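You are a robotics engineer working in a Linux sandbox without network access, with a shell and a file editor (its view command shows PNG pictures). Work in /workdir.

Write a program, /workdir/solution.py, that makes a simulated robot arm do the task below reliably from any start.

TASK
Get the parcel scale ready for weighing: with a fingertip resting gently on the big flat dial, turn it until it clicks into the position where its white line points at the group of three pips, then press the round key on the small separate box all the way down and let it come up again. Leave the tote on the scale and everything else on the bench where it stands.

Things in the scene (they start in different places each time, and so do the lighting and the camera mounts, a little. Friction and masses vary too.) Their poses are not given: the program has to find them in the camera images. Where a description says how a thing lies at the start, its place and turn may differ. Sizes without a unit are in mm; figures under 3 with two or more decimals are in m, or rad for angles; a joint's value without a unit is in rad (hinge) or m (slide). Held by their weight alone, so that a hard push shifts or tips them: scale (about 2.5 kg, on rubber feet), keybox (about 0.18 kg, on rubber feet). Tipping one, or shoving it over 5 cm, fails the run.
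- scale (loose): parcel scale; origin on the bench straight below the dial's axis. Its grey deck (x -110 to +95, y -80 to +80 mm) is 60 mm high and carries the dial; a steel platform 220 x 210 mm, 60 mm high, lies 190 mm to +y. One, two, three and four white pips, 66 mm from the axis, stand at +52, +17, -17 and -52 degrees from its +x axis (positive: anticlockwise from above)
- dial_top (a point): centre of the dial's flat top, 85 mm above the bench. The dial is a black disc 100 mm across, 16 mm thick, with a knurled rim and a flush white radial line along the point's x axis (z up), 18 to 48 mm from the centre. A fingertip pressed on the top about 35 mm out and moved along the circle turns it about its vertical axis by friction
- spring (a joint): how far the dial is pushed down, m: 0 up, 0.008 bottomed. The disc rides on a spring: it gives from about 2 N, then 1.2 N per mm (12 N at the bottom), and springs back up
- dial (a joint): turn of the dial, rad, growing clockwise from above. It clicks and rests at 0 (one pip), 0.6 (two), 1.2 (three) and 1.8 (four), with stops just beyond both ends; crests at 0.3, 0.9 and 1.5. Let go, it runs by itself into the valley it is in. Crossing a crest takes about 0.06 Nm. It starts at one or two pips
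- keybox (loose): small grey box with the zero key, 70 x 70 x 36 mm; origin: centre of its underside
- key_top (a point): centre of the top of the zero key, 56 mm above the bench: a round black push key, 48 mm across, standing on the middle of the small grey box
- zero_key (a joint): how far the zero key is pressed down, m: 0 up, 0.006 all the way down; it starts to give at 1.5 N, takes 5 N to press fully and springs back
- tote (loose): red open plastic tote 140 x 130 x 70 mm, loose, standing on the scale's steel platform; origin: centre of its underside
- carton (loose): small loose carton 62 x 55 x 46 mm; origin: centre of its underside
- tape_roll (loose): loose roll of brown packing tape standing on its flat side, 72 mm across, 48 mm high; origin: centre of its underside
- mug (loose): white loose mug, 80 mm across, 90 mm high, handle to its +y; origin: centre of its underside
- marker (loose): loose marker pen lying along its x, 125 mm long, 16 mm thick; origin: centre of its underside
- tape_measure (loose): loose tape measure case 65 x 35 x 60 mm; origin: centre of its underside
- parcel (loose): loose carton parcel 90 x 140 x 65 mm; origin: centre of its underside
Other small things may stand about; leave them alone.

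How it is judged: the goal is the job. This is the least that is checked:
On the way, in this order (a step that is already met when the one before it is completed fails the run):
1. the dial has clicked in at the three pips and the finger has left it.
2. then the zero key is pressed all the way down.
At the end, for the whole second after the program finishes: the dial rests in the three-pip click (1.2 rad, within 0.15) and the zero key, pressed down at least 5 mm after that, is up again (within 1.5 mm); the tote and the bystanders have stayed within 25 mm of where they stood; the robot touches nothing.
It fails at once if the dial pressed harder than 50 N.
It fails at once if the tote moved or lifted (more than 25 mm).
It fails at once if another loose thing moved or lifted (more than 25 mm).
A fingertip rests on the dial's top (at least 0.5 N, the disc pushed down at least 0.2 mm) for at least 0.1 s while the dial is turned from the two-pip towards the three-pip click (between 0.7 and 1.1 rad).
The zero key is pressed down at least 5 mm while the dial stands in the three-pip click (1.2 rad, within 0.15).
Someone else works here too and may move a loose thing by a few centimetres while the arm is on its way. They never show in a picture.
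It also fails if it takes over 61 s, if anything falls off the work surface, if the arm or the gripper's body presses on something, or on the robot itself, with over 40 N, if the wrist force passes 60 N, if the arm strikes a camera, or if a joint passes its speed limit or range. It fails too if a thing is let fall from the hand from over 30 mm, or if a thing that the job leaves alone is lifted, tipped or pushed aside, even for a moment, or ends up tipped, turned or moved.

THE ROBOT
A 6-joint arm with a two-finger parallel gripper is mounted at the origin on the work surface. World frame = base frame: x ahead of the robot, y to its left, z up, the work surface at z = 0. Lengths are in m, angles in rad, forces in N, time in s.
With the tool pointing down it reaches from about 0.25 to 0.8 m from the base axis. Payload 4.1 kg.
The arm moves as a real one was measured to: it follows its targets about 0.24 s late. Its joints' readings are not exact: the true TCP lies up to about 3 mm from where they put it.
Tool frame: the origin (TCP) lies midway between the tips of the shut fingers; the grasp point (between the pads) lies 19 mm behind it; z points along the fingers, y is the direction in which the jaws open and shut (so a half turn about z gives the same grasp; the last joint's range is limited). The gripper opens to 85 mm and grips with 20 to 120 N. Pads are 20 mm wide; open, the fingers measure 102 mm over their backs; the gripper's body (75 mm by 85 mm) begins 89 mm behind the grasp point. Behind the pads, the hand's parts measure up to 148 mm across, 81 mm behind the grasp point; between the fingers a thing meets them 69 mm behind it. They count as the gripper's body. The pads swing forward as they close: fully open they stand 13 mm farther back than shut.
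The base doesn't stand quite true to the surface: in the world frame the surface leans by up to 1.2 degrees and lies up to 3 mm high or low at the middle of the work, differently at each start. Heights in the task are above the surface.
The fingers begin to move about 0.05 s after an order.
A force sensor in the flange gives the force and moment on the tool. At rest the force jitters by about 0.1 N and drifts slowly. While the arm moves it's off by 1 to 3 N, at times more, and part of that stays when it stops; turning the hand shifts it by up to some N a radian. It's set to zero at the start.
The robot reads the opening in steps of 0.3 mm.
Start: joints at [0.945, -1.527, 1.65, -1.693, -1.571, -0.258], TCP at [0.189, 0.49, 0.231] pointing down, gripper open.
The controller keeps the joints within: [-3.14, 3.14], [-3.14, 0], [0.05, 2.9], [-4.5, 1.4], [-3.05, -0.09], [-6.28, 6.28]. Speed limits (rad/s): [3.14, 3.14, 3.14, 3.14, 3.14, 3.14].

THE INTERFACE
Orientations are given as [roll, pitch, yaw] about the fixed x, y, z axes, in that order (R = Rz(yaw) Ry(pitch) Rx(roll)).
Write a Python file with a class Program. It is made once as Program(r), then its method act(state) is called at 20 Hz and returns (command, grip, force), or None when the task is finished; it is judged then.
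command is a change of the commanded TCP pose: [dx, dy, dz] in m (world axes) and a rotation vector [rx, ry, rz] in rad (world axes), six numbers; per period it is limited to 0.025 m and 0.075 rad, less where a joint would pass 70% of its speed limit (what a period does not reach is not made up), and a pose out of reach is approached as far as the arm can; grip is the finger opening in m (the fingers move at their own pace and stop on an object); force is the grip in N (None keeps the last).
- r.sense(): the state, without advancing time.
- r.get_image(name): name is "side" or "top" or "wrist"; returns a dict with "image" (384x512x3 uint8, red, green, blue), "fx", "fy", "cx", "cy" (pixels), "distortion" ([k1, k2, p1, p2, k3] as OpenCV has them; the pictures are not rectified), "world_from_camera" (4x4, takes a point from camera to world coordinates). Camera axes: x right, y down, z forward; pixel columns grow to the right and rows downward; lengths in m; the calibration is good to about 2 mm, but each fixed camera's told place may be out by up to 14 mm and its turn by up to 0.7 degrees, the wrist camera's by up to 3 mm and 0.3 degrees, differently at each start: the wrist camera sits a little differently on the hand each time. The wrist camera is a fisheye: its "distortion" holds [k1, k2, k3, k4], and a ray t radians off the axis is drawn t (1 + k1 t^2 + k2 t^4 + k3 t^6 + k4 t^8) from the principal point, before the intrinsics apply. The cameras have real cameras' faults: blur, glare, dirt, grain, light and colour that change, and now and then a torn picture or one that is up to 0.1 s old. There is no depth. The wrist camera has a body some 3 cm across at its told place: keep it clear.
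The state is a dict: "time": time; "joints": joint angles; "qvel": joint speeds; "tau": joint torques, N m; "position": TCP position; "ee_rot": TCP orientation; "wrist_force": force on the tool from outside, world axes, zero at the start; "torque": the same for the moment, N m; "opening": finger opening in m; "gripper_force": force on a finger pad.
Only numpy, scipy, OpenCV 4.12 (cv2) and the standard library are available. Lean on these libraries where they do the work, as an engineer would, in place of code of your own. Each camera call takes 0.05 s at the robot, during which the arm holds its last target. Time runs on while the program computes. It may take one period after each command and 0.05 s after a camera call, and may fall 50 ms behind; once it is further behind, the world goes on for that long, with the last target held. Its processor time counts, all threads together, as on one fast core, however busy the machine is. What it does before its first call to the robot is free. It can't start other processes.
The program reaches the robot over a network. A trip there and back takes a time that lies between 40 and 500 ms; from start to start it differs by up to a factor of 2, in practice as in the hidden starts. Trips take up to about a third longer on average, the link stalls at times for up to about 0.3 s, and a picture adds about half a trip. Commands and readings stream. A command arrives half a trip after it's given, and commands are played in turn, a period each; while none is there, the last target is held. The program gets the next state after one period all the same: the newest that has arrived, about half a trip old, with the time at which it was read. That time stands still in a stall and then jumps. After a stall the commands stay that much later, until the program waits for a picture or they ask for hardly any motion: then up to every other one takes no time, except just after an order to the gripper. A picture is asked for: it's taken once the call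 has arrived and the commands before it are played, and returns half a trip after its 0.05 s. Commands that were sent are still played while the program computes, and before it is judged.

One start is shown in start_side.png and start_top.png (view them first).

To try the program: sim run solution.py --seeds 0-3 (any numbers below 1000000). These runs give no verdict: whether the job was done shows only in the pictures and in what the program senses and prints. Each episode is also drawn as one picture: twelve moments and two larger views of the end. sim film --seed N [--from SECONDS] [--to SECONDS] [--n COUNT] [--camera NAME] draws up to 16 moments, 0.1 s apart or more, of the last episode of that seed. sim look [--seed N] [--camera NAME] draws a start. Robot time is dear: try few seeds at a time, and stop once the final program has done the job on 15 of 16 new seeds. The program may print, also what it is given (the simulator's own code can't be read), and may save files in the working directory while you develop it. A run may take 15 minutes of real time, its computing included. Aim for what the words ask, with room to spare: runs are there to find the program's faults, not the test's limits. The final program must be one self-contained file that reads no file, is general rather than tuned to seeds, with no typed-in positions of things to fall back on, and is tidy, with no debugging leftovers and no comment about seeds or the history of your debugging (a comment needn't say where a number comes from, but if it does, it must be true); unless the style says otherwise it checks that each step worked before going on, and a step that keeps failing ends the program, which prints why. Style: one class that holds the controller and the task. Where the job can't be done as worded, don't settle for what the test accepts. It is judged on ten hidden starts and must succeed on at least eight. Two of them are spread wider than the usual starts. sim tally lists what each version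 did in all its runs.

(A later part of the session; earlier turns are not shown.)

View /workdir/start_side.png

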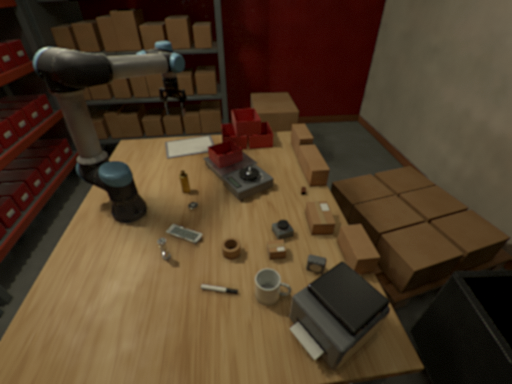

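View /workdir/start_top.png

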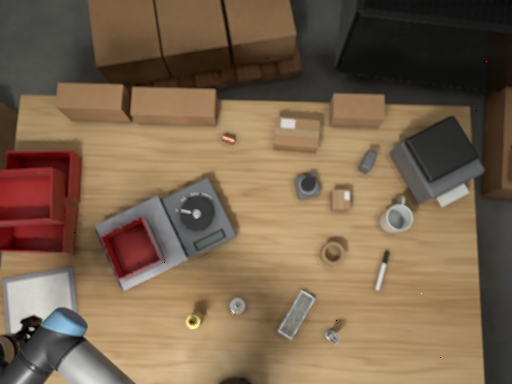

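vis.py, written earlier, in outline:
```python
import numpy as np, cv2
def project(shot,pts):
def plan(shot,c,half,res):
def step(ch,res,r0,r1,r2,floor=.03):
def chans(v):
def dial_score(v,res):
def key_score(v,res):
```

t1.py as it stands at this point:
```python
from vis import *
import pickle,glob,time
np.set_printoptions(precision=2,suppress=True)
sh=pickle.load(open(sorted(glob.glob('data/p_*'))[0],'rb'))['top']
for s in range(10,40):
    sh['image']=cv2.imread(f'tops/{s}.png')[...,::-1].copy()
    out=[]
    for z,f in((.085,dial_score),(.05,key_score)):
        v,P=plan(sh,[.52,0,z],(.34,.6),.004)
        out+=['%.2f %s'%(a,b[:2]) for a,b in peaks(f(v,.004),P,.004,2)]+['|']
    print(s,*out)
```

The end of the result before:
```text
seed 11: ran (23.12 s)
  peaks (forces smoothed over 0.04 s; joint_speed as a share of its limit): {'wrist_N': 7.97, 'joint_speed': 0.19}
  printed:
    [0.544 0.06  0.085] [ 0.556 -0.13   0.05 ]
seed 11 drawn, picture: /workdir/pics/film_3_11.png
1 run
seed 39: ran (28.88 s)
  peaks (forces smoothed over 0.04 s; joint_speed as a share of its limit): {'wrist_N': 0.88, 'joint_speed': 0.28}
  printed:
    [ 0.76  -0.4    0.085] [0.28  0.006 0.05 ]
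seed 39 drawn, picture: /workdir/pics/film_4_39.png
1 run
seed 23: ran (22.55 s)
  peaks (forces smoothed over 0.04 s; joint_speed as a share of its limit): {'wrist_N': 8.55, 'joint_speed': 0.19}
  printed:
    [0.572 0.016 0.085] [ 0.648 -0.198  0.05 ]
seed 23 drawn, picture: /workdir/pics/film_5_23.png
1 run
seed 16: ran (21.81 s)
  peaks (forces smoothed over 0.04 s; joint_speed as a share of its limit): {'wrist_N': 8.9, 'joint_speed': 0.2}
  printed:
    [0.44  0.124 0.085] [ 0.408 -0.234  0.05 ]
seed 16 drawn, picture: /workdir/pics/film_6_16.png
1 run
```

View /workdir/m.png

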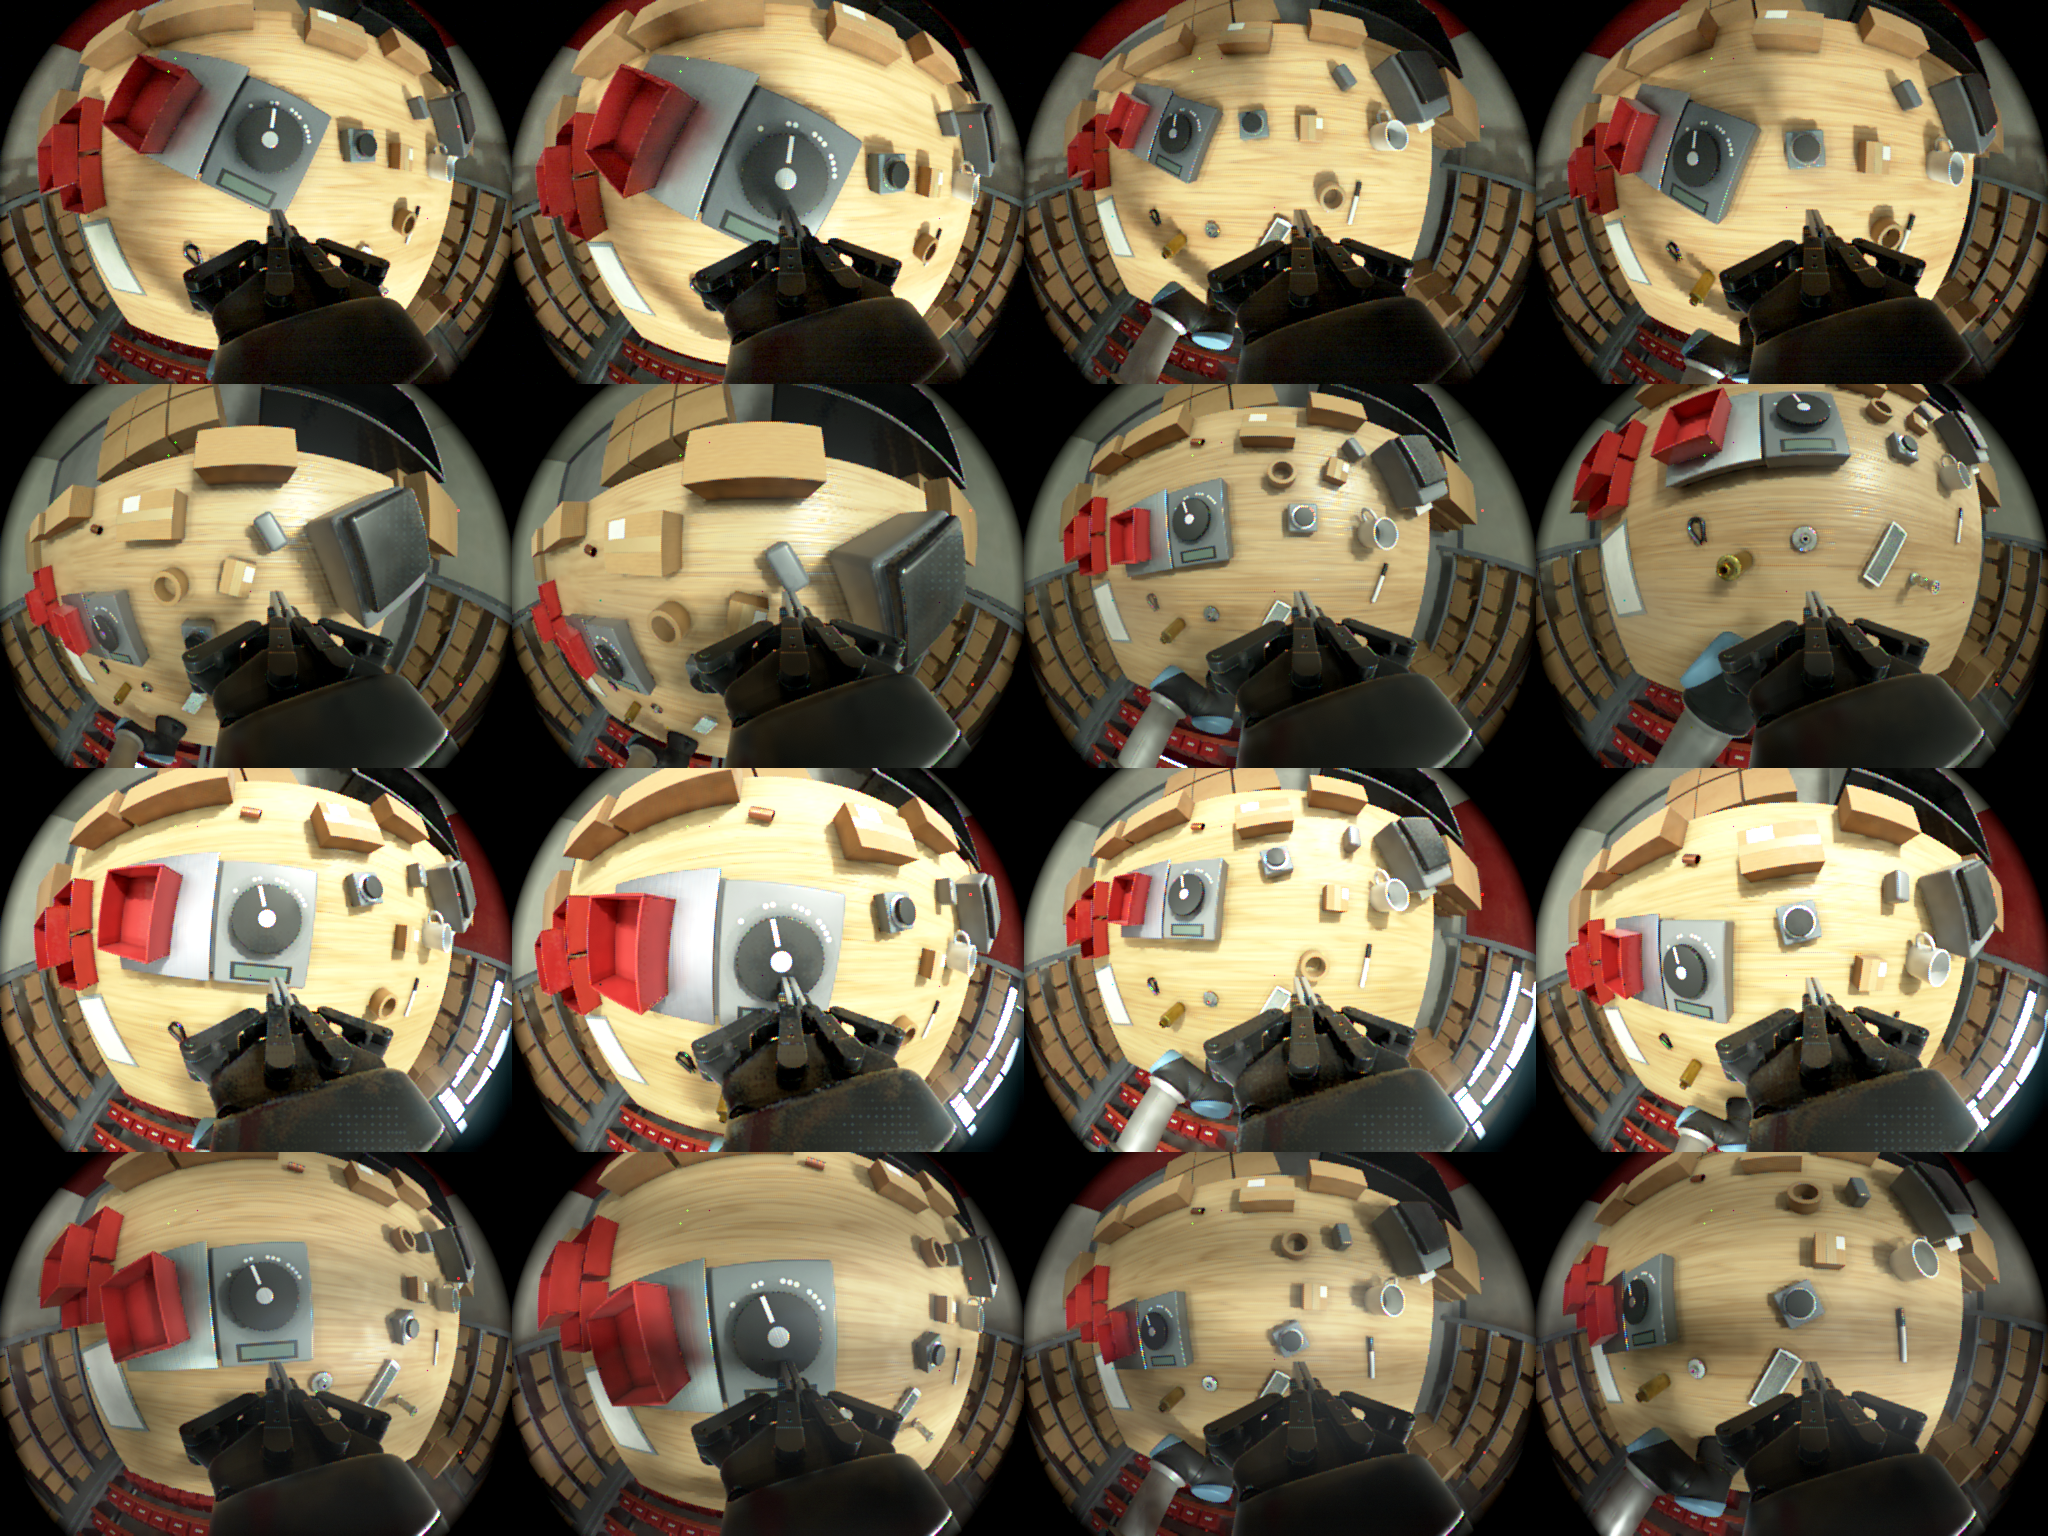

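```bash
cd /workdir; cat > t2.py <<'E'
from vis import *
import pickle,glob
np.set_printoptions(precision=4,suppress=True,linewidth=150)
R=[]
for f in sorted(glob.glob('data/q_*')):
    S,L=pickle.load(open(f,'rb')); row=[]
    for i,z,fn in ((3,.085,dial_score),(5,.085,dial_score),(8,.056,key_score)):
        s=S[i]; c=np.r_[s['st']['position'][:2]+[.07,0],z]
        v,P=plan(s,c,.12,.002); a,c=peaks(fn(v,.002),P,.002)[0]; print(a,c)
        row.append(plan(s,c,.125 if z>.06 else .0625,.0005 if z>.06 else .00025)[0][...,::-1])
    if L[:,10].max()>3:
        R.append(np.hstack(row))
        m=np.where(L[:,3]<.106)[0]; print(L[m[0]:m[-1]+20:5][:,[0,3,7,8,9,10,11,12]])
cv2.imwrite('m.png',np.vstack(R))
E
python3 t2.py
```

View /workdir/m.png

```text
0.6997324 [0.556 0.062 0.085]
0.58544934 [0.558 0.062 0.085]
0.77115124 [ 0.572 -0.128  0.056]
[[ 7.65    0.105   0.1259 -1.621   1.9684  0.7621 -0.0133 -0.007 ]
 [ 7.9083  0.105   0.109  -2.1856  1.3259 -0.0089 -0.0107  0.0002]
 [ 8.15    0.105   0.1056 -1.6988  1.5261  0.3867  0.002   0.0029]
 [ 8.4     0.105   0.1051 -1.7381  1.503   0.3065  0.0043 -0.0086]
 [ 8.6583  0.105   0.105  -1.708   1.571   0.4205  0.0033 -0.0109]
 [ 9.05    0.1037  0.1048 -1.8681  1.7074  0.4111 -0.0083 -0.0159]
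 [ 9.2917  0.1025  0.1039 -1.7373  1.5916  0.3016 -0.004  -0.008 ]
 [ 9.55    0.1012  0.1026 -1.9985  1.9009  0.3914 -0.0044  0.0006]
 [ 9.8     0.1     0.1014 -2.0984  1.8481  0.7744  0.0072 -0.0096]
 [10.05    0.0987  0.1002 -2.1313  1.8191  0.3683  0.0081 -0.0106]
 [10.3     0.0975  0.0989 -1.831   1.6428  0.8539  0.0154 -0.0161]
 [10.5417  0.0962  0.0977 -1.7577  1.6454  0.3086 -0.0036 -0.0141]
 [10.8     0.095   0.0964 -2.0111  1.7931  0.432   0.0003 -0.0043]
 [11.0417  0.0937  0.0952 -1.7072  1.5332  0.956   0.0104 -0.0183]
 [11.2917  0.0925  0.094  -1.7056  1.4927  0.3938  0.0035  0.0005]
 [11.5417  0.0912  0.0927 -1.8865  1.6391  0.2714  0.0033 -0.0035]
 [11.8     0.09    0.0914 -1.6292  1.5563  0.3883 -0.0026 -0.0103]
 [12.0417  0.0887  0.0902 -1.8213  1.8995  0.3725  0.002  -0.012 ]
 [12.2917  0.0875  0.089  -1.7631  1.5352  0.5348  0.0047 -0.0128]
 [12.55    0.0862  0.0877 -1.7786  1.7377  0.7162  0.0031 -0.008 ]
 [12.7917  0.085   0.0865 -1.6874  1.6326  0.3691 -0.0046  0.0001]
 [13.0417  0.0837  0.0852 -1.8034  1.628   0.36    0.0027 -0.0022]
 [13.2917  0.0825  0.084  -1.9718  1.7805  0.543   0.003  -0.0093]
 [13.5417  0.0812  0.0831 -1.844   2.0253  0.3989  0.0004 -0.0067]
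 [13.7917  0.08    0.0819 -2.1921  2.0306  0.3613  0.0069 -0.0079]
 [14.0417  0.0787  0.0806 -1.9319  1.9622  0.3447 -0.014   0.0013]
 [14.2917  0.0775  0.0795 -3.183   1.8473  2.877  -0.034   0.3766]
 [14.5417  0.0762  0.0783 -3.9697  1.4022  3.8413 -0.0461  0.6053]
 [14.8     0.075   0.077  -4.8743  1.6325  5.6099 -0.0729  0.8332]
 [15.0417  0.075   0.0759 -5.6275  1.2611  6.7288 -0.071   1.0615]
 [15.3     0.075   0.0754 -5.8401  1.3562  7.5394 -0.0807  1.1634]
 [15.55    0.075   0.0753 -6.0286  1.6905  7.6606 -0.083   1.1896]
 [15.8     0.075   0.0753 -5.9434  1.8393  7.6103 -0.0728  1.1921]
 [16.0417  0.075   0.0753 -6.0077  1.7916  7.4328 -0.0896  1.1733]
 [16.3     0.075   0.0753 -5.9168  1.4518  7.2685 -0.0768  1.1826]
 [16.6833  0.104   0.077  -3.9781  1.7268  4.432  -0.0371  0.6146]
 [16.9333  0.1604  0.1034 -1.5679  1.9656 -0.4433 -0.014   0.0017]
 [17.1667  0.1986  0.1501 -1.422   0.6521  0.3091 -0.0099  0.0026]
 [17.425   0.2017  0.1896 -1.8886  1.9527  0.8706  0.0176 -0.011 ]]
0.5118172 [ 0.87  -0.382  0.085]
0.2862879 [ 0.706 -0.446  0.085]
0.5368705 [ 0.16  -0.012  0.056]
0.75095737 [0.568 0.024 0.085]
0.6568539 [0.568 0.024 0.085]
0.64549947 [ 0.648 -0.186  0.056]
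[[ 8.0583  0.105   0.1265 -1.4926 -6.8402 -0.033   0.0388  0.0036]
 [ 8.3083  0.105   0.1094 -2.5339 -6.4778  0.0273  0.0434 -0.0061]
 [ 8.5583  0.105   0.1056 -2.186  -6.5501  0.1424  0.0439  0.0013]
 [ 8.8083  0.105   0.1051 -2.1579 -6.5416  0.0462  0.0503 -0.0114]
 [ 9.0583  0.105   0.105  -2.2398 -6.3646  0.2287  0.0408  0.0038]
 [ 9.4583  0.1037  0.1048 -2.1467 -6.719   0.1483  0.0433 -0.0045]
 [ 9.7083  0.1025  0.1039 -2.527  -6.39    0.3249  0.0426 -0.0065]
 [ 9.9583  0.1012  0.1027 -2.5788 -6.6489  0.4034  0.0439 -0.0187]
 [10.2083  0.1     0.1014 -2.1436 -6.5107  0.2625  0.0541 -0.0045]
 [10.4583  0.0987  0.1002 -2.0644 -6.3622  0.3224  0.0517 -0.0171]
 [10.65    0.0975  0.0992 -2.4794 -6.5643  0.3794  0.0501 -0.011 ]
 [10.9583  0.0962  0.098  -2.2453 -6.7057  0.2299  0.0509 -0.0021]
 [11.2083  0.095   0.0971 -2.2609 -6.7723  0.2437  0.0472 -0.0137]
 [11.4583  0.0937  0.0959 -2.0192 -6.623   0.1461  0.0547 -0.0065]
 [11.7083  0.0925  0.0946 -2.2391 -6.6146  0.5554  0.0448 -0.0098]
 [11.9583  0.0912  0.0934 -2.1987 -6.7673  0.5082  0.0539 -0.0048]
 [12.2083  0.09    0.0921 -2.3449 -6.7811  0.5087  0.0576 -0.0026]
 [12.4583  0.0887  0.0909 -2.4184 -6.7965  0.3555  0.0391  0.0022]
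 [12.7     0.0875  0.0897 -2.2869 -6.653   0.1359  0.0423 -0.0141]
 [12.7833  0.0862  0.0893 -2.2007 -6.7299  0.2605  0.0454 -0.0091]
 [13.2083  0.085   0.0872 -2.6387 -6.4707  0.3496  0.0373 -0.005 ]
 [13.4583  0.0837  0.086  -2.4305 -6.5257  0.2724  0.0473  0.0014]
 [13.7083  0.0825  0.0849 -3.7356 -6.9894  2.5531 -0.0513  0.3713]
 [13.9583  0.0812  0.0837 -4.6987 -7.1336  4.2068 -0.0945  0.5837]
 [14.2083  0.0802  0.0825 -5.3668 -7.4833  5.4885 -0.1201  0.7854]
 [14.4583  0.0802  0.0814 -5.6795 -7.0918  7.0108 -0.1361  0.9879]
 [14.7083  0.0802  0.0808 -6.1191 -7.2176  7.5927 -0.1562  1.0891]
 [14.9583  0.0802  0.0807 -6.1008 -7.1714  7.6475 -0.1415  1.1134]
 [15.2083  0.0802  0.0807 -6.0408 -7.3399  7.9966 -0.1602  1.1083]
 [15.4583  0.0802  0.0807 -6.2242 -7.163   7.9489 -0.1599  1.1069]
 [15.85    0.0818  0.0807 -6.173  -7.311   7.6293 -0.155   1.1137]
 [16.0917  0.1224  0.0846 -2.6657 -7.2152  1.4934 -0.0507  0.1907]
 [16.35    0.179   0.1187 -1.6636 -6.3073 -0.8883  0.0179 -0.02  ]
 [16.6     0.2001  0.1692 -2.826  -6.0829  0.1857  0.01   -0.002 ]
 [16.8417  0.2044  0.1949 -1.7541 -5.8772  0.1345  0.0626 -0.0142]]
0.7338948 [0.446 0.134 0.085]
0.6927668 [0.446 0.134 0.085]
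0.68945414 [ 0.414 -0.22   0.056]
[[ 7.1417  0.105   0.127  -4.0373  2.9141  0.1498  0.1026  0.1642]
 [ 7.3917  0.105   0.1096 -3.8523  2.2485 -0.2068  0.0998  0.1947]
 [ 7.6417  0.105   0.1056 -4.129   2.4354  0.1177  0.1017  0.1826]
 [ 7.8833  0.105   0.1051 -4.0163  2.1332  0.2921  0.0854  0.1842]
 [ 8.1417  0.105   0.105  -3.8799  2.3547  0.328   0.1069  0.1791]
 [ 8.5667  0.1037  0.1049 -4.0815  2.2579  0.2593  0.106   0.1853]
 [ 8.8167  0.1025  0.1039 -3.924   2.4687  0.4397  0.0984  0.1815]
 [ 9.05    0.1012  0.1029 -3.8747  2.3856  0.4184  0.0974  0.1863]
 [ 9.3167  0.1     0.1021 -4.0509  2.6629  0.3218  0.0891  0.1762]
 [ 9.5667  0.0987  0.1009 -4.0588  2.5115  0.4843  0.1037  0.1932]
 [ 9.8167  0.0975  0.0997 -3.9134  2.2817  0.4398  0.1036  0.1943]
 [10.0583  0.0962  0.0985 -3.9454  2.3618  0.6022  0.0995  0.1919]
 [10.3083  0.095   0.0972 -4.3232  2.4965  0.2724  0.1069  0.1638]
 [10.5667  0.0937  0.0959 -4.1504  2.4703  0.1926  0.1119  0.1928]
 [10.8167  0.0925  0.0947 -4.0047  2.4812  0.5757  0.1084  0.1916]
 [11.0667  0.0912  0.0934 -4.1653  2.3688  0.2181  0.1173  0.1839]
 [11.3167  0.09    0.0922 -3.9311  2.5824  0.3948  0.0986  0.1793]
 [11.5667  0.0887  0.091  -3.8632  2.4535  0.2637  0.1168  0.1783]
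 [11.8167  0.0875  0.0897 -3.9079  2.6282  0.1304  0.0952  0.1892]
 [12.0667  0.0862  0.0884 -4.1824  2.8183  0.2657  0.106   0.1938]
 [12.3167  0.085   0.0872 -4.392   2.8754  0.4791  0.1181  0.1844]
 [12.5583  0.0837  0.086  -4.2352  2.6438  0.5188  0.1137  0.195 ]
 [12.8167  0.0825  0.0848 -5.7788  2.0837  2.8335 -0.0264  0.6813]
 [13.0667  0.0812  0.0836 -6.4754  1.9681  4.3741 -0.0822  0.9523]
 [13.3083  0.0802  0.0824 -7.2812  1.665   5.5924 -0.1566  1.178 ]
 [13.5667  0.0802  0.0811 -7.7479  1.1242  7.6971 -0.2175  1.4277]
 [13.8167  0.0802  0.0806 -8.3092  1.4338  7.889  -0.2458  1.5361]
 [14.0667  0.0802  0.0805 -8.2636  1.0021  7.9665 -0.2596  1.5736]
 [14.3167  0.0802  0.0805 -8.1852  1.1362  8.0388 -0.2499  1.5648]
 [14.5667  0.0802  0.0805 -8.3787  1.3461  7.9487 -0.2449  1.5656]
 [14.9667  0.0818  0.0805 -8.4207  1.2461  8.0227 -0.2602  1.5767]
 [15.2167  0.1224  0.0845 -4.7767  2.2969  2.1607  0.0211  0.3906]
 [15.4667  0.179   0.1184 -3.8072  1.6286 -0.7749  0.1139  0.1896]
 [15.7083  0.2001  0.1676 -3.9026  1.7244  0.1516  0.124   0.1683]
 [15.9667  0.2028  0.1949 -4.0163  2.208  -0.3462  0.1076  0.1754]]
[ WARN:0@0.285] global loadsave.cpp:1063 imwrite_ Unsupported depth image for selected encoder is fallbacked to CV_8U.
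```

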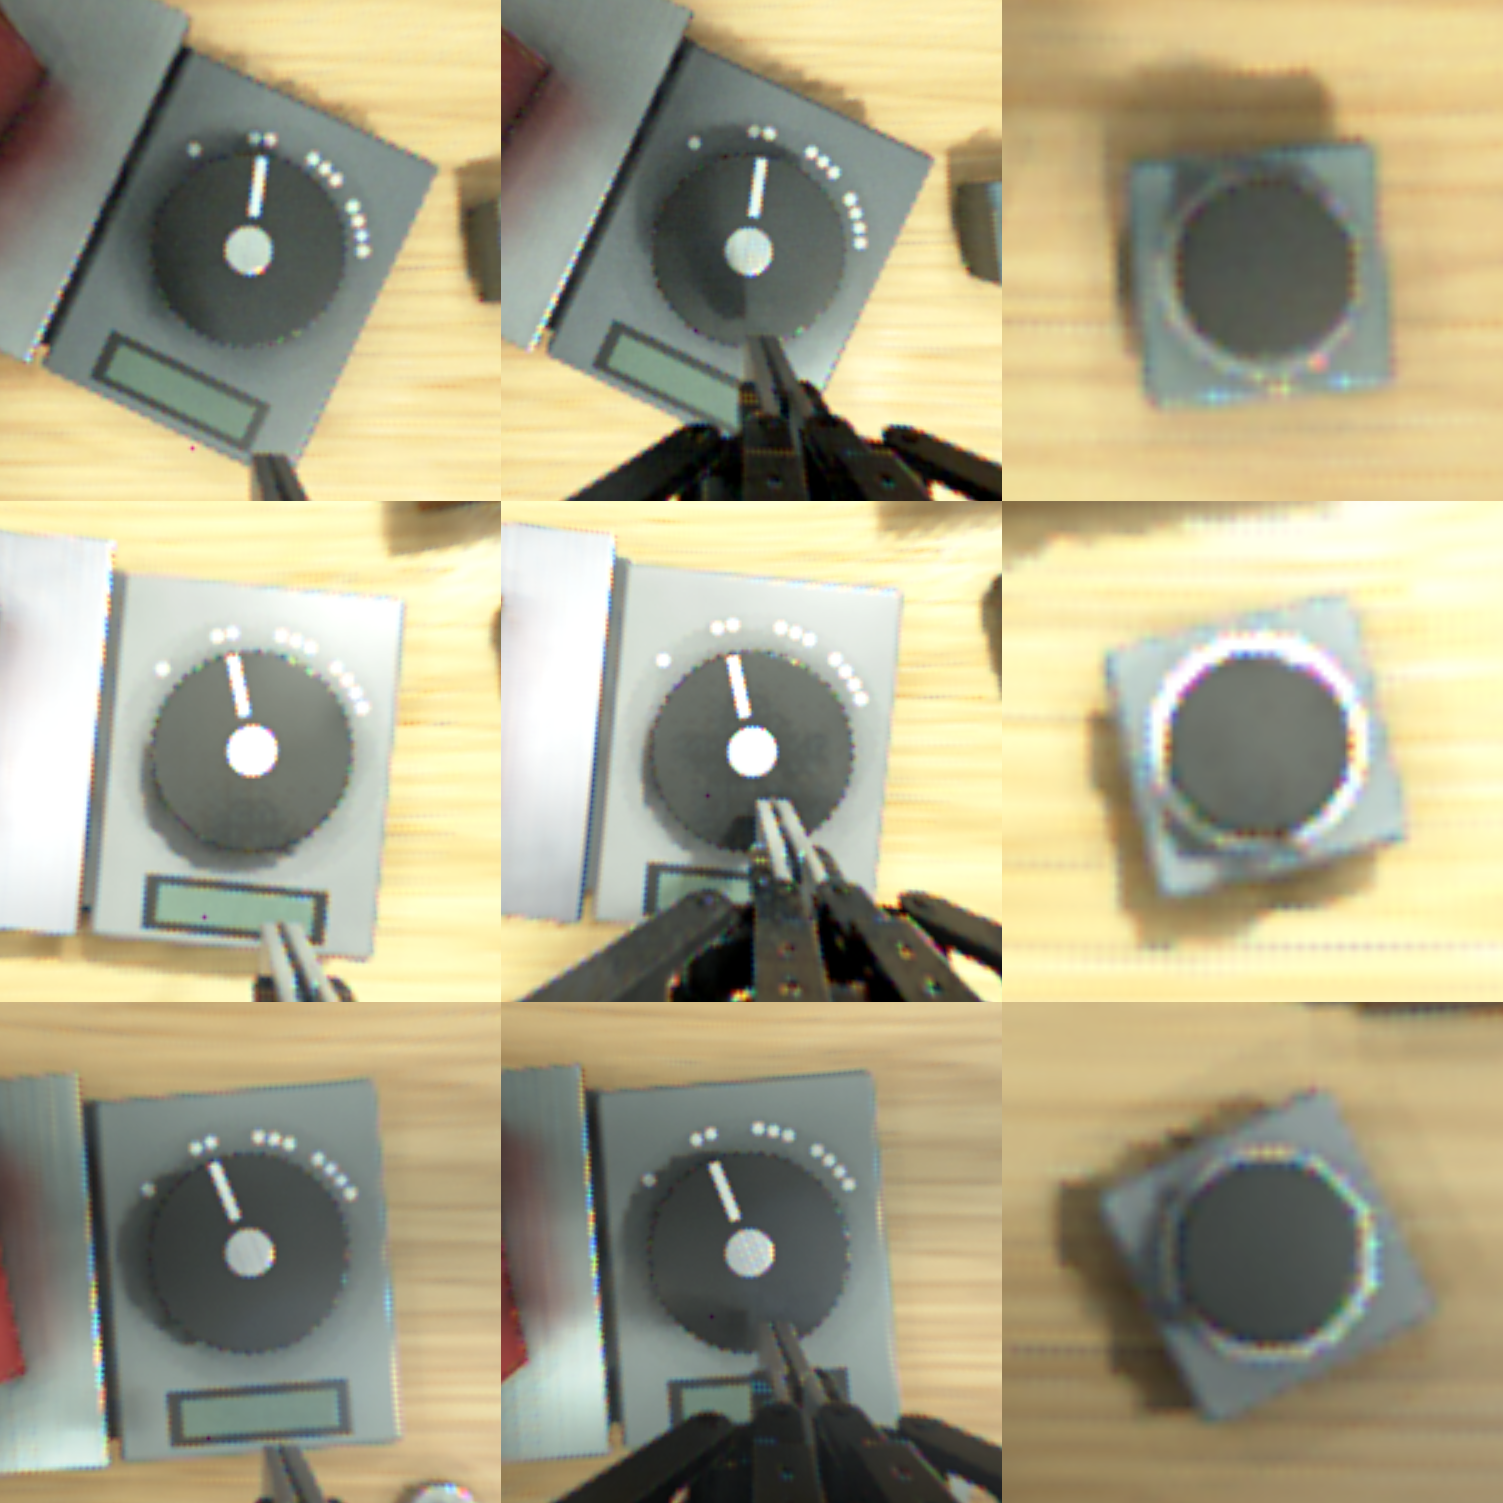

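```bash
cd /workdir; cat > solution.py <<'E'
"""Turn the parcel scale's dial to three pips with a fingertip, then press the zero key.

The top camera suggests where a thing is, the wrist camera confirms and measures it, and the
force sensor finds its height. The hand points down throughout, with its fingers shut.
"""
from collections import deque

import cv2
import numpy as np
from scipy import ndimage
from scipy.spatial.transform import Rotation

# The things (m, rad, N/m).
DIAL_HEIGHT, DIAL_RADIUS, HUB_RADIUS, DIAL_SPRING = 0.085, 0.050, 0.012, 1200.0
DECK_HEIGHT, PIP_CIRCLE, PIP_PITCH, PIP_RADIUS = 0.060, 0.066, 0.0085, 0.003
PIP_GROUPS = np.radians([52, 17, -17, -52])
CLICK, GOAL, CLICK_TOLERANCE = 0.6, 1.2, 0.12
TOTE_DISTANCE = 0.19
KEY_HEIGHT, KEY_RADIUS, KEY_TRAVEL, KEY_SPRING = 0.056, 0.024, 0.006, 580.0

# Motion (s, m, rad).
PERIOD = 0.05
SPEED, TURN_SPEED, DIAL_SPEED = 0.35, 1.2, 0.7
TOUCH_SPEED, CREEP_SPEED = 0.006, 0.0008
TRAVEL_HEIGHT, VIEW_HEIGHT = 0.25, 0.14
HEIGHT_DOUBT = 0.015    # how far a top may lie from its nominal height
MAX_LEAD = 0.004        # how far the command may run below the last reading while touching
FINGER_CIRCLE = 0.035
DEADLINE = 58.0

# Forces (N).
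GRIP_FORCE, CONTACT_FORCE, OVERLOAD = 40.0, 1.2, 25.0
DIAL_FORCES = (6.5, 8.5, 9.5)   # one for each attempt
KEY_NEARLY_DOWN, KEY_BOTTOMED = 4.2, 8.0

# Vision (m, scores up to 1).
REACH = (0.26, 0.83)
COARSE, FINE = 0.004, 0.001
DIAL_MATCH, KEY_MATCH, RIM_MATCH, PIP_MATCH = 0.6, 0.6, 0.45, 0.6
ATTEMPTS = 3


class Program:
    """The task is a generator of hand poses (x, y, z, yaw); act() plays one each period."""

    def __init__(self, r):
        self.r = r
        self.state = r.sense()
        self.target = self.pose()
        self.readings = deque(maxlen=400)   # (height, upward force)
        self.overview = None                # top picture with the arm out of the way
        self.camera_offset = None           # wrist camera from the TCP, at yaw 0
        self.steps = self.run()

    def act(self, state):
        self.state = state
        self.readings.append((state["position"][2], state["wrist_force"][2]))
        target = next(self.steps, None)
        if target is None:
            return None
        change, self.target = target - self.target, target
        return np.r_[change[:3], 0.0, 0.0, change[3]], 0.0, GRIP_FORCE

    # ---------------------------------------------------------------- task

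    def run(self):
        self.overview = self.r.get_image("top")
        camera = self.r.get_image("wrist")["world_from_camera"][:3, 3]
        self.camera_offset = self.turned(camera - self.target[:3], -self.target[3])
        try:
            for step in (self.set_dial(), self.zero_scale()):
                for target in step:
                    if self.state["time"] > DEADLINE:
                        raise RuntimeError("out of time")
                    yield target
            print("Done: the dial is at three pips; the zero key went down and came up.")
        except RuntimeError as reason:
            print(f"Stopped: {reason}.")
            yield from self.rise(VIEW_HEIGHT)

    def set_dial(self):
        centre = yield from self.find("dial", self.dial_score, DIAL_HEIGHT, DIAL_MATCH,
                                      self.tote_hint)
        forces = list(DIAL_FORCES)
        while True:
            centre, angle = yield from self.inspect_dial(centre)
            print(f"Dial reads {angle:.2f} rad.")
            turn = GOAL - angle
            if abs(turn) < CLICK_TOLERANCE:
                return
            if not forces:
                raise RuntimeError("the dial does not click in at three pips")
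            yield from self.go(self.on_dial(centre, self.bearing(centre) + turn / 2,
                                            DIAL_HEIGHT + HEIGHT_DOUBT))
            if self.still_there(centre, HUB_RADIUS, bright=True):
                yield from self.turn_dial(centre, turn, forces.pop(0))
            yield from self.rise(DIAL_HEIGHT + 2 * HEIGHT_DOUBT)

    def turn_dial(self, centre, turn, force):
        """Rest the fingertip on the dial and carry it clockwise, the hand turning with it."""
        tare = yield from self.weigh()
        if not (yield from self.touch(force, DIAL_SPRING, tare, DIAL_HEIGHT)):
            print("The dial was not felt.")
            return
        height, yaw = self.target[2:]
        for share in self.ramp(abs(turn) / DIAL_SPEED):
            if self.recent()[1] - tare > OVERLOAD:
                print("Too much force on the dial: letting go.")
                return
            yield self.on_dial(centre, yaw - share * turn, height)
        yield from self.hold(0.4)

    def zero_scale(self):
        centre = yield from self.find("zero key", self.key_score, KEY_HEIGHT, KEY_MATCH)
        for _ in range(ATTEMPTS):
            centre, _ = yield from self.inspect("zero key", centre, self.key_score, KEY_MATCH)
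            hover = np.r_[centre[:2], KEY_HEIGHT + HEIGHT_DOUBT, self.target[3]]
            yield from self.move(np.r_[centre[:2], self.target[2:]])
            yield from self.go(hover)
            pressed = self.still_there(centre, KEY_RADIUS) and (yield from self.press_key())
            yield from self.rise(VIEW_HEIGHT)
            if pressed:
                yield from self.settle()
                return
        raise RuntimeError("the zero key was not felt to go all the way down and up")

    def press_key(self):
        """Press the key onto its stop and ease off; True if both strokes were felt."""
        tare = yield from self.weigh()
        if not (yield from self.touch(KEY_NEARLY_DOWN, KEY_SPRING, tare, KEY_HEIGHT)):
            print("The key was not felt.")
            return False
        top = next(z for z, force in reversed(self.readings) if force - tare < CONTACT_FORCE)
        while self.recent()[1] - tare < KEY_BOTTOMED and self.target[2] > top - 2 * KEY_TRAVEL:
            yield self.at_height(self.target[2] - CREEP_SPEED * PERIOD)
        force = (yield from self.weigh()) - tare
        stroke = top - self.recent()[0]
        yield from self.rise(top - 0.0015)
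        yield from self.hold(0.5)
        push_back = yield from self.weigh()
        yield from self.rise(top + 0.003)
        yield from self.hold(0.4)
        push_back -= yield from self.weigh()
        print(f"Key went down {1000 * stroke:.1f} mm under {force:.1f} N "
              f"and pushed back with {push_back:.1f} N near its top.")
        return (stroke > KEY_TRAVEL - 0.001 and force > KEY_BOTTOMED - 1.0
                and push_back > CONTACT_FORCE / 2)

    # ---------------------------------------------------------------- looking

    def find(self, name, score, height, match, hint=None):
        """Fly over the likeliest places in turn until the wrist camera sees the thing below."""
        grid = self.grid((0.5, 0.0, height), (0.42, 0.72), COARSE)
        distance = np.linalg.norm(grid[..., :2], axis=2)
        reachable = (distance > REACH[0]) & (distance < REACH[1])
        reachable = ndimage.binary_erosion(np.ones_like(reachable), iterations=20) & reachable
        view = self.sample(self.overview, grid)
        belief = score(view, COARSE)
        bias = hint(view, COARSE) if hint else 0.0
        yield from self.rise(TRAVEL_HEIGHT)
        for _ in range(2 * ATTEMPTS):
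            guess, _ = self.peak(np.where(reachable, belief + bias, -np.inf), grid)
            shot = yield from self.look_down_on(guess, TRAVEL_HEIGHT)
            centre, value = self.locate(shot, guess, score)
            if value > match:
                return centre
            trust = np.exp(-(np.linalg.norm(grid - guess, axis=2) / 0.35) ** 4)
            belief += trust * (score(self.sample(shot, grid), COARSE) - belief)
        raise RuntimeError(f"the {name} was not found")

    def inspect(self, name, centre, score, match):
        """Measure a thing's centre from close by and straight above, following it if it moved."""
        for _ in range(ATTEMPTS + 1):
            shot = yield from self.look_down_on(centre, VIEW_HEIGHT)
            seen, value = self.locate(shot, centre, score)
            if value > match:
                if np.linalg.norm(seen - centre) < 0.012:
                    return seen, shot
                centre = seen
        raise RuntimeError(f"the {name} was lost from sight")

    def inspect_dial(self, centre):
        for _ in range(ATTEMPTS):
            centre, shot = yield from self.inspect("dial", centre, self.dial_score, DIAL_MATCH)
            angle = self.read_dial(shot, centre)
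            if angle is not None:
                return centre, angle
        raise RuntimeError("the dial's line and pips cannot be read")

    def look_down_on(self, point, height):
        yaw = self.bearing(point)
        place = point - self.turned(self.camera_offset, yaw)
        yield from self.go(np.r_[place[:2], height, yaw])
        return self.r.get_image("wrist")

    def still_there(self, centre, radius, bright=False):
        """Last look before touching, with the fingers partly in the way."""
        grid = self.grid(centre, (0.04, 0.04), FINE)
        light, _ = self.channels(self.sample(self.r.get_image("wrist"), grid))
        seen, value = self.peak(self.rim(-light if bright else light, FINE, radius), grid)
        if value > RIM_MATCH and np.linalg.norm(seen - centre) < 0.008:
            return True
        print("It is not where it was seen: looking again.")
        return False

    # ---------------------------------------------------------------- pictures

    @staticmethod
    def grid(centre, half_size, pitch):
        """World points of a level grid about the centre."""
        nx, ny = (round(half / pitch) for half in half_size)
        x, y = np.mgrid[-nx:nx + 1, -ny:ny + 1] * pitch
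        return np.dstack([x, y, np.zeros_like(x)]) + centre

    @staticmethod
    def sample(shot, points):
        """The picture's colours at a grid of world points."""
        frame, k = shot["world_from_camera"], shot["distortion"]
        x, y, z = np.moveaxis((points - frame[:3, 3]) @ frame[:3, :3], -1, 0)
        off_axis = np.hypot(x, y) + 1e-9
        if len(k) == 4:
            ray, terms = np.arctan2(off_axis, z), [k[3], k[2], k[1], k[0], 1.0]
        else:
            ray, terms = off_axis / z, [k[4], k[1], k[0], 1.0]
        gain = ray * np.polyval(terms, ray * ray) / off_axis
        columns = np.float32(shot["fx"] * gain * x + shot["cx"])
        rows = np.float32(shot["fy"] * gain * y + shot["cy"])
        return cv2.remap(np.float32(shot["image"]), columns, rows, cv2.INTER_LINEAR,
                         borderMode=cv2.BORDER_REPLICATE)

    @staticmethod
    def channels(view):
        """Log brightness and log red-to-blue ratio, whose contrasts depend little on the light."""
        view = cv2.GaussianBlur(view, (0, 0), 0.7) + 8.0
        return np.log(view.mean(axis=2)), np.log(view[..., 0] / view[..., 2])

    @staticmethod
    def offsets(radius, pitch):
        """x, y and distance from the middle, for a kernel that covers the radius."""
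        n = int(radius / pitch) + 2
        x, y = np.float32(np.mgrid[-n:n + 1, -n:n + 1] * pitch)
        return x, y, np.hypot(x, y)

    def rim(self, channel, pitch, radius):
        """For each place, the share of a circle about it on which the channel rises outwards."""
        x, y, distance = self.offsets(radius, pitch)
        ring = np.maximum(1 - np.abs(distance - radius) / pitch, 0)
        ring /= ring.sum() * radius
        dx, dy = np.gradient(channel, pitch)
        size = np.sqrt(dx * dx + dy * dy + 8.0 ** 2)
        return cv2.filter2D(dx / size, -1, ring * x) + cv2.filter2D(dy / size, -1, ring * y)

    def contrast(self, channel, pitch, inner, outer):
        """For each place, the correlation with a low disc inside a high ring."""
        distance = self.offsets(outer, pitch)[2]
        window = np.float32(distance < outer)
        window /= window.sum()
        pattern = np.clip((distance - inner) / pitch, -1, 1)
        pattern -= (pattern * window).sum()
        pattern /= np.sqrt((pattern ** 2 * window).sum())
        variance = cv2.filter2D(channel ** 2, -1, window) - cv2.filter2D(channel, -1, window) ** 2
        return cv2.filter2D(channel, -1, pattern * window) / np.sqrt(np.abs(variance) + 0.001)

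    def dial_score(self, view, pitch):
        """A bright hub on a dark disc."""
        light, _ = self.channels(view)
        return (self.rim(light, pitch, DIAL_RADIUS) - self.rim(light, pitch, HUB_RADIUS)
                - self.contrast(light, pitch, HUB_RADIUS, 0.04)) / 3

    def key_score(self, view, pitch):
        """A dark disc on a small grey patch amid the warmer colour of the bench."""
        light, warmth = self.channels(view)
        return (self.rim(light, pitch, KEY_RADIUS) + self.contrast(light, pitch, KEY_RADIUS, 0.035)
                + self.contrast(warmth, pitch, 0.04, 0.062)) / 3

    def tote_hint(self, view, pitch):
        """A penalty for places with nothing red as far off as the tote stands from the dial."""
        red = np.float32(view[..., 0] - 2 * view[..., 1] + view[..., 2] > 0.25 * view[..., 0] + 10)
        distance = self.offsets(TOTE_DISTANCE + 0.04, pitch)[2]
        ring = np.float32(np.abs(distance - TOTE_DISTANCE) < 0.04)
        return 0.3 * (np.minimum(cv2.filter2D(red, -1, ring / ring.sum()) / 0.06, 1) - 1)

    @staticmethod
    def peak(scores, grid):
        best = np.unravel_index(scores.argmax(), scores.shape)
        return grid[best], scores[best]

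    def locate(self, shot, guess, score):
        grid = self.grid(guess, (0.13, 0.13), FINE)
        scores = score(self.sample(shot, grid), FINE)
        return self.peak(np.where(np.linalg.norm(grid - guess, axis=2) < 0.09, scores, -1), grid)

    def read_dial(self, shot, centre):
        """The dial's clockwise turn from the single pip, or None if the picture is unclear."""
        angles = np.radians(np.arange(0, 360, 0.5))
        rays = np.c_[np.cos(angles), np.sin(angles), np.zeros_like(angles)]

        def polar(radii, height):
            points = np.r_[centre[:2], height] + radii[:, None, None] * rays
            return self.channels(self.sample(shot, points))[0]

        face = polar(np.arange(0.022, 0.044, FINE), DIAL_HEIGHT).mean(axis=0)
        face = ndimage.white_tophat(face, 60, mode="wrap")
        face = ndimage.gaussian_filter1d(face, 6, mode="wrap")

        deck = polar(PIP_CIRCLE + FINE * np.arange(-12, 13), DECK_HEIGHT)
        deck = ndimage.white_tophat(deck, (13, 1))[10:15].mean(axis=0)
        pips = np.concatenate([group + (np.arange(n) - (n - 1) / 2) * PIP_PITCH / PIP_CIRCLE
                               for n, group in enumerate(PIP_GROUPS, 1)])
        apart = self.wrap(angles[:, None] - pips) * PIP_CIRCLE
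        pattern = np.exp(-(apart / PIP_RADIUS) ** 2).sum(axis=1)
        fit = cv2.matchTemplate(np.float32([np.r_[deck, deck[:-1]]]), np.float32([pattern]),
                                cv2.TM_CCOEFF_NORMED)[0]

        angle = self.wrap(angles[fit.argmax()] + PIP_GROUPS[0] - angles[face.argmax()])
        clear = fit.max() > PIP_MATCH and face.max() > 0.1
        return angle if clear and -CLICK / 2 < angle < 3.5 * CLICK else None

    # ---------------------------------------------------------------- motion and touch

    @staticmethod
    def wrap(angle):
        return (angle + np.pi) % (2 * np.pi) - np.pi

    @staticmethod
    def turned(vector, yaw):
        return Rotation.from_euler("z", yaw).apply(vector)

    @staticmethod
    def bearing(point):
        return np.arctan2(point[1], point[0])

    @staticmethod
    def ramp(time_at_top_speed):
        """Shares of a way, one for each period, with a soft start and stop."""
        count = int(np.ceil(max(1.5 * time_at_top_speed, 0.5) / PERIOD))
        share = np.arange(1, count + 1) / count
        return share * share * (3 - 2 * share)

    def pose(self):
        return np.r_[self.state["position"], self.state["ee_rot"][2]]

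    def at_height(self, height):
        return np.r_[self.target[:2], height, self.target[3]]

    def on_dial(self, centre, yaw, height):
        """The pose on the finger's circle that has the hub on the wrist camera's side."""
        place = centre - self.turned([FINGER_CIRCLE, 0.0, 0.0], yaw)
        return np.r_[place[:2], height, yaw]

    def recent(self, count=3):
        """Mean height and upward force over the last readings."""
        return np.mean(list(self.readings)[-count:], axis=0)

    def hold(self, seconds):
        for _ in range(round(seconds / PERIOD)):
            yield self.target

    def weigh(self):
        """Stand still and return the mean upward force."""
        yield from self.hold(6 * PERIOD)
        return self.recent(5)[1]

    def move(self, goal):
        start, way = self.target, goal - self.target
        for share in self.ramp(max(np.linalg.norm(way[:3]) / SPEED, abs(way[3]) / TURN_SPEED)):
            yield start + share * way

    def rise(self, height):
        if self.target[2] < height:
            yield from self.move(self.at_height(height))

    def settle(self):
        """Wait for the arm to catch up; if it never does, take its pose as the commanded one."""
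        for target in self.hold(2.0):
            error = self.pose() - target
            if np.linalg.norm(error[:3]) < 0.001 and abs(self.wrap(error[3])) < 0.01:
                yield from self.hold(0.1)
                return True
            yield target
        self.target = self.pose()
        return False

    def go(self, goal):
        for _ in range(2):
            yield from self.move(goal)
            if (yield from self.settle()):
                return
        raise RuntimeError(f"the arm does not reach {np.round(goal, 3)}")

    def touch(self, force, spring, tare, top):
        """Sink onto a sprung top until it pushes back with the force; False if nothing does.

        The aim comes from height and force read at the same time, so delays do not disturb it.
        """
        floor = top - HEIGHT_DOUBT - force / spring
        for _ in range(round(10.0 / PERIOD)):
            height, felt = self.recent()
            missing = force - (felt - tare)
            aim = height - min(missing / spring, MAX_LEAD)
            if missing < 0.8:
                return True
            if height < floor:
                break
            change = np.clip(aim - self.target[2], -TOUCH_SPEED * PERIOD, 0.0)
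            yield self.at_height(self.target[2] + change)
        return False
E
cat > t3.py <<'E'
from solution import *
import pickle,glob,time
np.set_printoptions(precision=3,suppress=True,linewidth=170)
p=Program.__new__(Program)
def peaks(S,P,res,n=3):
    S=np.float32(S);o=[]
    for _ in range(n):
        i,j=np.unravel_index(S.argmax(),S.shape);o.append('%.2f %s'%(S[i,j],P[i,j][:2]));cv2.circle(S,(int(j),int(i)),int(.05/res),-1,-1)
    return o
if __name__=='__main__':
  sh=pickle.load(open(sorted(glob.glob('data/p_*'))[0],'rb'))['top']
  for s in range(10,40):
    sh['image']=cv2.imread(f'tops/{s}.png')[...,::-1].copy()
    out=[]
    for z,f in ((.085,p.dial_score),(.056,p.key_score)):
        P=p.grid((.5,0,z),(.42,.72),.004); v=p.sample(sh,P); d=np.linalg.norm(P[...,:2],axis=2)
        S=f(v,.004)+(p.tote_hint(v,.004) if z>.06 else 0)
        out+=peaks(np.where((d>.26)&(d<.83)&(P[...,0]>.16)&(abs(P[...,1])<.64),S,-1),P,.004,2)+['|']
    print(s,*out)
  for f in sorted(glob.glob('data/q_*')):
    S,L=pickle.load(open(f,'rb'));print(f)
    for s in S[2:]:
        out=[]
        for z,fn in ((.085,p.dial_score),(.056,p.key_score)):
            P=p.grid((*s['world_from_camera'][:2,3],z),(.35,.35),.001); sc=fn(p.sample(s,P),.001)
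            out+=peaks(sc,P,.001,2)+['|']
            if z>.06: out.append(p.read_dial(s,p.peak(sc,P)[0]))
        print(s['world_from_camera'][:3,3],*out)
  t=time.process_time(); p.locate(s,np.array([.5,0,.056]),p.key_score); print(time.process_time()-t)
E
python3 t3.py
```

```text
10 0.87 [0.588 0.044] 0.42 [0.704 0.108] | 0.79 [ 0.448 -0.34 ] 0.77 [ 0.564 -0.436] |
11 0.82 [0.552 0.064] 0.33 [0.472 0.512] | 0.79 [ 0.56  -0.128] 0.79 [ 0.544 -0.484] |
12 0.80 [0.552 0.136] 0.48 [0.556 0.364] | 0.87 [ 0.468 -0.236] 0.85 [ 0.56  -0.444] |
13 0.75 [0.636 0.152] 0.47 [0.644 0.456] | 0.88 [ 0.54  -0.184] 0.79 [ 0.572 -0.436] |
14 0.79 [0.564 0.092] 0.52 [0.36  0.304] | 0.86 [ 0.584 -0.44 ] 0.82 [ 0.468 -0.148] |
15 0.76 [ 0.532 -0.032] 0.52 [0.516 0.256] | 0.79 [ 0.4  -0.16] 0.77 [ 0.6   -0.444] |
16 0.86 [0.428 0.136] 0.46 [0.324 0.456] | 0.83 [ 0.396 -0.224] 0.81 [ 0.508 -0.472] |
17 0.80 [ 0.504 -0.048] 0.41 [0.612 0.512] | 0.91 [ 0.652 -0.2  ] 0.80 [ 0.552 -0.496] |
18 0.87 [0.58  0.036] 0.43 [0.556 0.592] | 0.86 [ 0.464 -0.368] 0.72 [ 0.544 -0.468] |
19 0.85 [0.564 0.108] 0.47 [0.56  0.396] | 0.81 [ 0.536 -0.444] 0.81 [ 0.52  -0.196] |
20 0.86 [0.444 0.084] 0.47 [0.496 0.048] | 0.90 [ 0.604 -0.34 ] 0.88 [ 0.52  -0.468] |
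21 0.77 [0.452 0.148] 0.48 [0.332 0.416] | 0.90 [ 0.472 -0.328] 0.84 [ 0.544 -0.436] |
22 0.68 [0.632 0.028] 0.55 [0.516 0.3  ] | 0.88 [ 0.572 -0.216] 0.81 [ 0.568 -0.468] |
23 0.86 [0.58  0.036] 0.44 [0.508 0.208] | 0.85 [ 0.576 -0.464] 0.76 [ 0.652 -0.176] |
24 0.79 [0.496 0.132] 0.48 [0.308 0.296] | 0.90 [ 0.472 -0.352] 0.81 [ 0.56  -0.432] |
25 0.83 [ 0.468 -0.084] 0.40 [0.452 0.064] | 0.85 [ 0.528 -0.452] 0.84 [ 0.512 -0.336] |
26 0.88 [0.66  0.036] 0.46 [0.544 0.576] | 0.90 [ 0.66  -0.132] 0.83 [ 0.58  -0.464] |
27 0.80 [0.516 0.028] 0.41 [0.58  0.032] | 0.87 [ 0.548 -0.212] 0.85 [ 0.584 -0.424] |
28 0.81 [0.556 0.088] 0.42 [0.62  0.372] | 0.85 [ 0.488 -0.444] 0.84 [ 0.452 -0.312] |
29 0.79 [0.448 0.032] 0.49 [0.608 0.532] | 0.86 [ 0.412 -0.276] 0.80 [ 0.576 -0.484] |
30 0.83 [0.56  0.056] 0.41 [0.616 0.024] | 0.85 [ 0.448 -0.324] 0.82 [ 0.548 -0.472] |
31 0.85 [0.592 0.084] 0.43 [0.668 0.328] | 0.88 [ 0.504 -0.168] 0.85 [ 0.512 -0.416] |
32 0.80 [0.528 0.008] 0.37 [0.652 0.132] | 0.89 [ 0.544 -0.32 ] 0.78 [ 0.596 -0.456] |
33 0.80 [0.608 0.088] 0.43 [0.692 0.196] | 0.90 [ 0.332 -0.308] 0.77 [ 0.432 -0.588] |
34 0.78 [0.492 0.024] 0.45 [0.552 0.   ] | 0.84 [ 0.32  -0.364] 0.84 [ 0.38  -0.564] |
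35 0.85 [ 0.56  -0.036] 0.39 [0.464 0.244] | 0.89 [ 0.532 -0.208] 0.78 [ 0.524 -0.444] |
36 0.78 [ 0.484 -0.012] 0.47 [0.472 0.284] | 0.85 [ 0.572 -0.44 ] 0.79 [ 0.632 -0.208] |
37 0.75 [0.52  0.132] 0.39 [0.616 0.516] | 0.89 [ 0.584 -0.304] 0.80 [ 0.544 -0.46 ] |
38 0.75 [ 0.548 -0.096] 0.46 [ 0.744 -0.112] | 0.89 [ 0.312 -0.352] 0.83 [ 0.58  -0.484] |
39 0.74 [0.54  0.036] 0.54 [0.42 0.3 ] | 0.85 [ 0.512 -0.424] 0.67 [ 0.536 -0.224] |
data/q_1799188656291.pkl
[0.542 0.083 0.428] 0.85 [0.558 0.062] 0.50 [ 0.566 -0.248] | None 0.84 [ 0.565 -0.124] 0.52 [ 0.283 -0.03 ] |
[0.532 0.083 0.328] 0.89 [0.557 0.062] 0.45 [0.64  0.335] | None 0.80 [ 0.564 -0.122] 0.48 [ 0.296 -0.152] |
[0.592 0.083 0.328] 0.81 [0.559 0.063] 0.42 [ 0.57  -0.236] | None 0.79 [ 0.567 -0.122] 0.51 [ 0.322 -0.216] |
[0.582 0.083 0.293] 0.84 [0.559 0.063] 0.46 [ 0.57  -0.229] | None 0.74 [ 0.566 -0.121] 0.64 [ 0.346 -0.179] |
[0.582 0.083 0.263] 0.84 [0.559 0.063] 0.44 [0.747 0.282] | None 0.72 [ 0.566 -0.12 ] 0.56 [0.303 0.041] |
[ 0.488 -0.197  0.438] 0.85 [0.556 0.053] 0.48 [ 0.156 -0.1  ] | None 0.85 [ 0.568 -0.133] 0.67 [ 0.309 -0.023] |
[ 0.554 -0.107  0.338] 0.89 [0.559 0.056] 0.53 [0.325 0.101] | None 0.81 [ 0.567 -0.131] 0.60 [0.353 0.177] |
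data/q_1799188683447.pkl
[ 0.758 -0.377  0.428] 0.51 [ 1.048 -0.666] 0.50 [ 0.952 -0.25 ] | None 0.81 [ 0.552 -0.257] 0.59 [ 0.752 -0.385] |
[ 0.748 -0.377  0.328] 0.46 [ 0.98  -0.686] 0.46 [ 1.077 -0.424] | None 0.62 [ 0.527 -0.613] 0.58 [ 0.751 -0.385] |
[ 0.808 -0.377  0.328] 0.49 [ 1.011 -0.679] 0.47 [ 0.803 -0.236] | None 0.59 [ 0.588 -0.611] 0.53 [ 0.509 -0.441] |
[ 0.798 -0.377  0.293] 0.46 [ 0.802 -0.239] 0.43 [ 0.552 -0.664] | None 0.54 [ 0.61  -0.581] 0.52 [ 0.667 -0.209] |
[ 0.798 -0.377  0.258] 0.49 [ 0.574 -0.029] 0.46 [ 0.801 -0.242] | None 0.54 [ 0.669 -0.21 ] 0.51 [ 0.615 -0.609] |
[ 0.488 -0.197  0.438] 0.84 [0.545 0.004] 0.45 [ 0.812 -0.154] | None 0.70 [ 0.543 -0.252] 0.65 [ 0.306 -0.02 ] |
[0.278 0.029 0.338] 0.72 [0.537 0.007] 0.51 [0.41  0.195] | None 0.65 [ 0.529 -0.24 ] 0.56 [ 0.016 -0.288] |
data/q_1799188708734.pkl
[0.57  0.039 0.428] 0.87 [0.567 0.024] 0.48 [0.272 0.145] | None 0.75 [ 0.646 -0.187] 0.55 [ 0.39  -0.281] |
[0.56  0.039 0.328] 0.84 [0.567 0.024] 0.45 [ 0.252 -0.174] | None 0.71 [ 0.647 -0.186] 0.58 [ 0.321 -0.2  ] |
[0.62  0.039 0.328] 0.84 [0.568 0.025] 0.46 [0.401 0.113] | None 0.74 [ 0.647 -0.186] 0.59 [ 0.383 -0.198] |
[0.61  0.039 0.293] 0.81 [0.568 0.025] 0.44 [ 0.572 -0.297] | None 0.69 [ 0.647 -0.186] 0.56 [ 0.403 -0.17 ] |
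[0.61  0.039 0.269] 0.82 [0.57  0.025] 0.43 [ 0.732 -0.089] | None 0.63 [ 0.647 -0.186] 0.52 [ 0.405 -0.209] |
[ 0.488 -0.197  0.438] 0.78 [0.568 0.02 ] 0.47 [ 0.184 -0.088] | None 0.80 [ 0.649 -0.189] 0.65 [ 0.304 -0.017] |
[ 0.646 -0.175  0.338] 0.71 [0.571 0.022] 0.47 [ 0.418 -0.097] | None 0.77 [ 0.65  -0.188] 0.61 [ 0.395 -0.426] |
data/q_1799188733658.pkl
[0.438 0.147 0.428] 0.85 [0.446 0.136] 0.49 [ 0.177 -0.067] | None 0.53 [ 0.396 -0.165] 0.51 [0.177 0.039] |
[0.428 0.147 0.328] 0.85 [0.446 0.136] 0.46 [ 0.243 -0.001] | None 0.52 [ 0.148 -0.161] 0.51 [0.154 0.257] |
[0.488 0.147 0.328] 0.84 [0.447 0.136] 0.47 [0.402 0.327] | None 0.51 [ 0.25  -0.083] 0.50 [ 0.303 -0.162] |
[0.478 0.147 0.293] 0.85 [0.447 0.136] 0.51 [ 0.235 -0.026] | None 0.58 [ 0.414 -0.2  ] 0.55 [ 0.171 -0.019] |
[0.478 0.147 0.268] 0.82 [0.448 0.135] 0.44 [0.201 0.055] | None 0.58 [ 0.201 -0.003] 0.57 [0.205 0.108] |
[ 0.488 -0.197  0.438] 0.64 [0.449 0.131] 0.47 [ 0.772 -0.539] | None 0.81 [ 0.414 -0.223] 0.56 [ 0.661 -0.325] |
[ 0.406 -0.211  0.338] 0.58 [0.448 0.138] 0.45 [ 0.164 -0.466] | None 0.83 [ 0.414 -0.224] 0.56 [ 0.646 -0.239] |
0.03355434000000024
```

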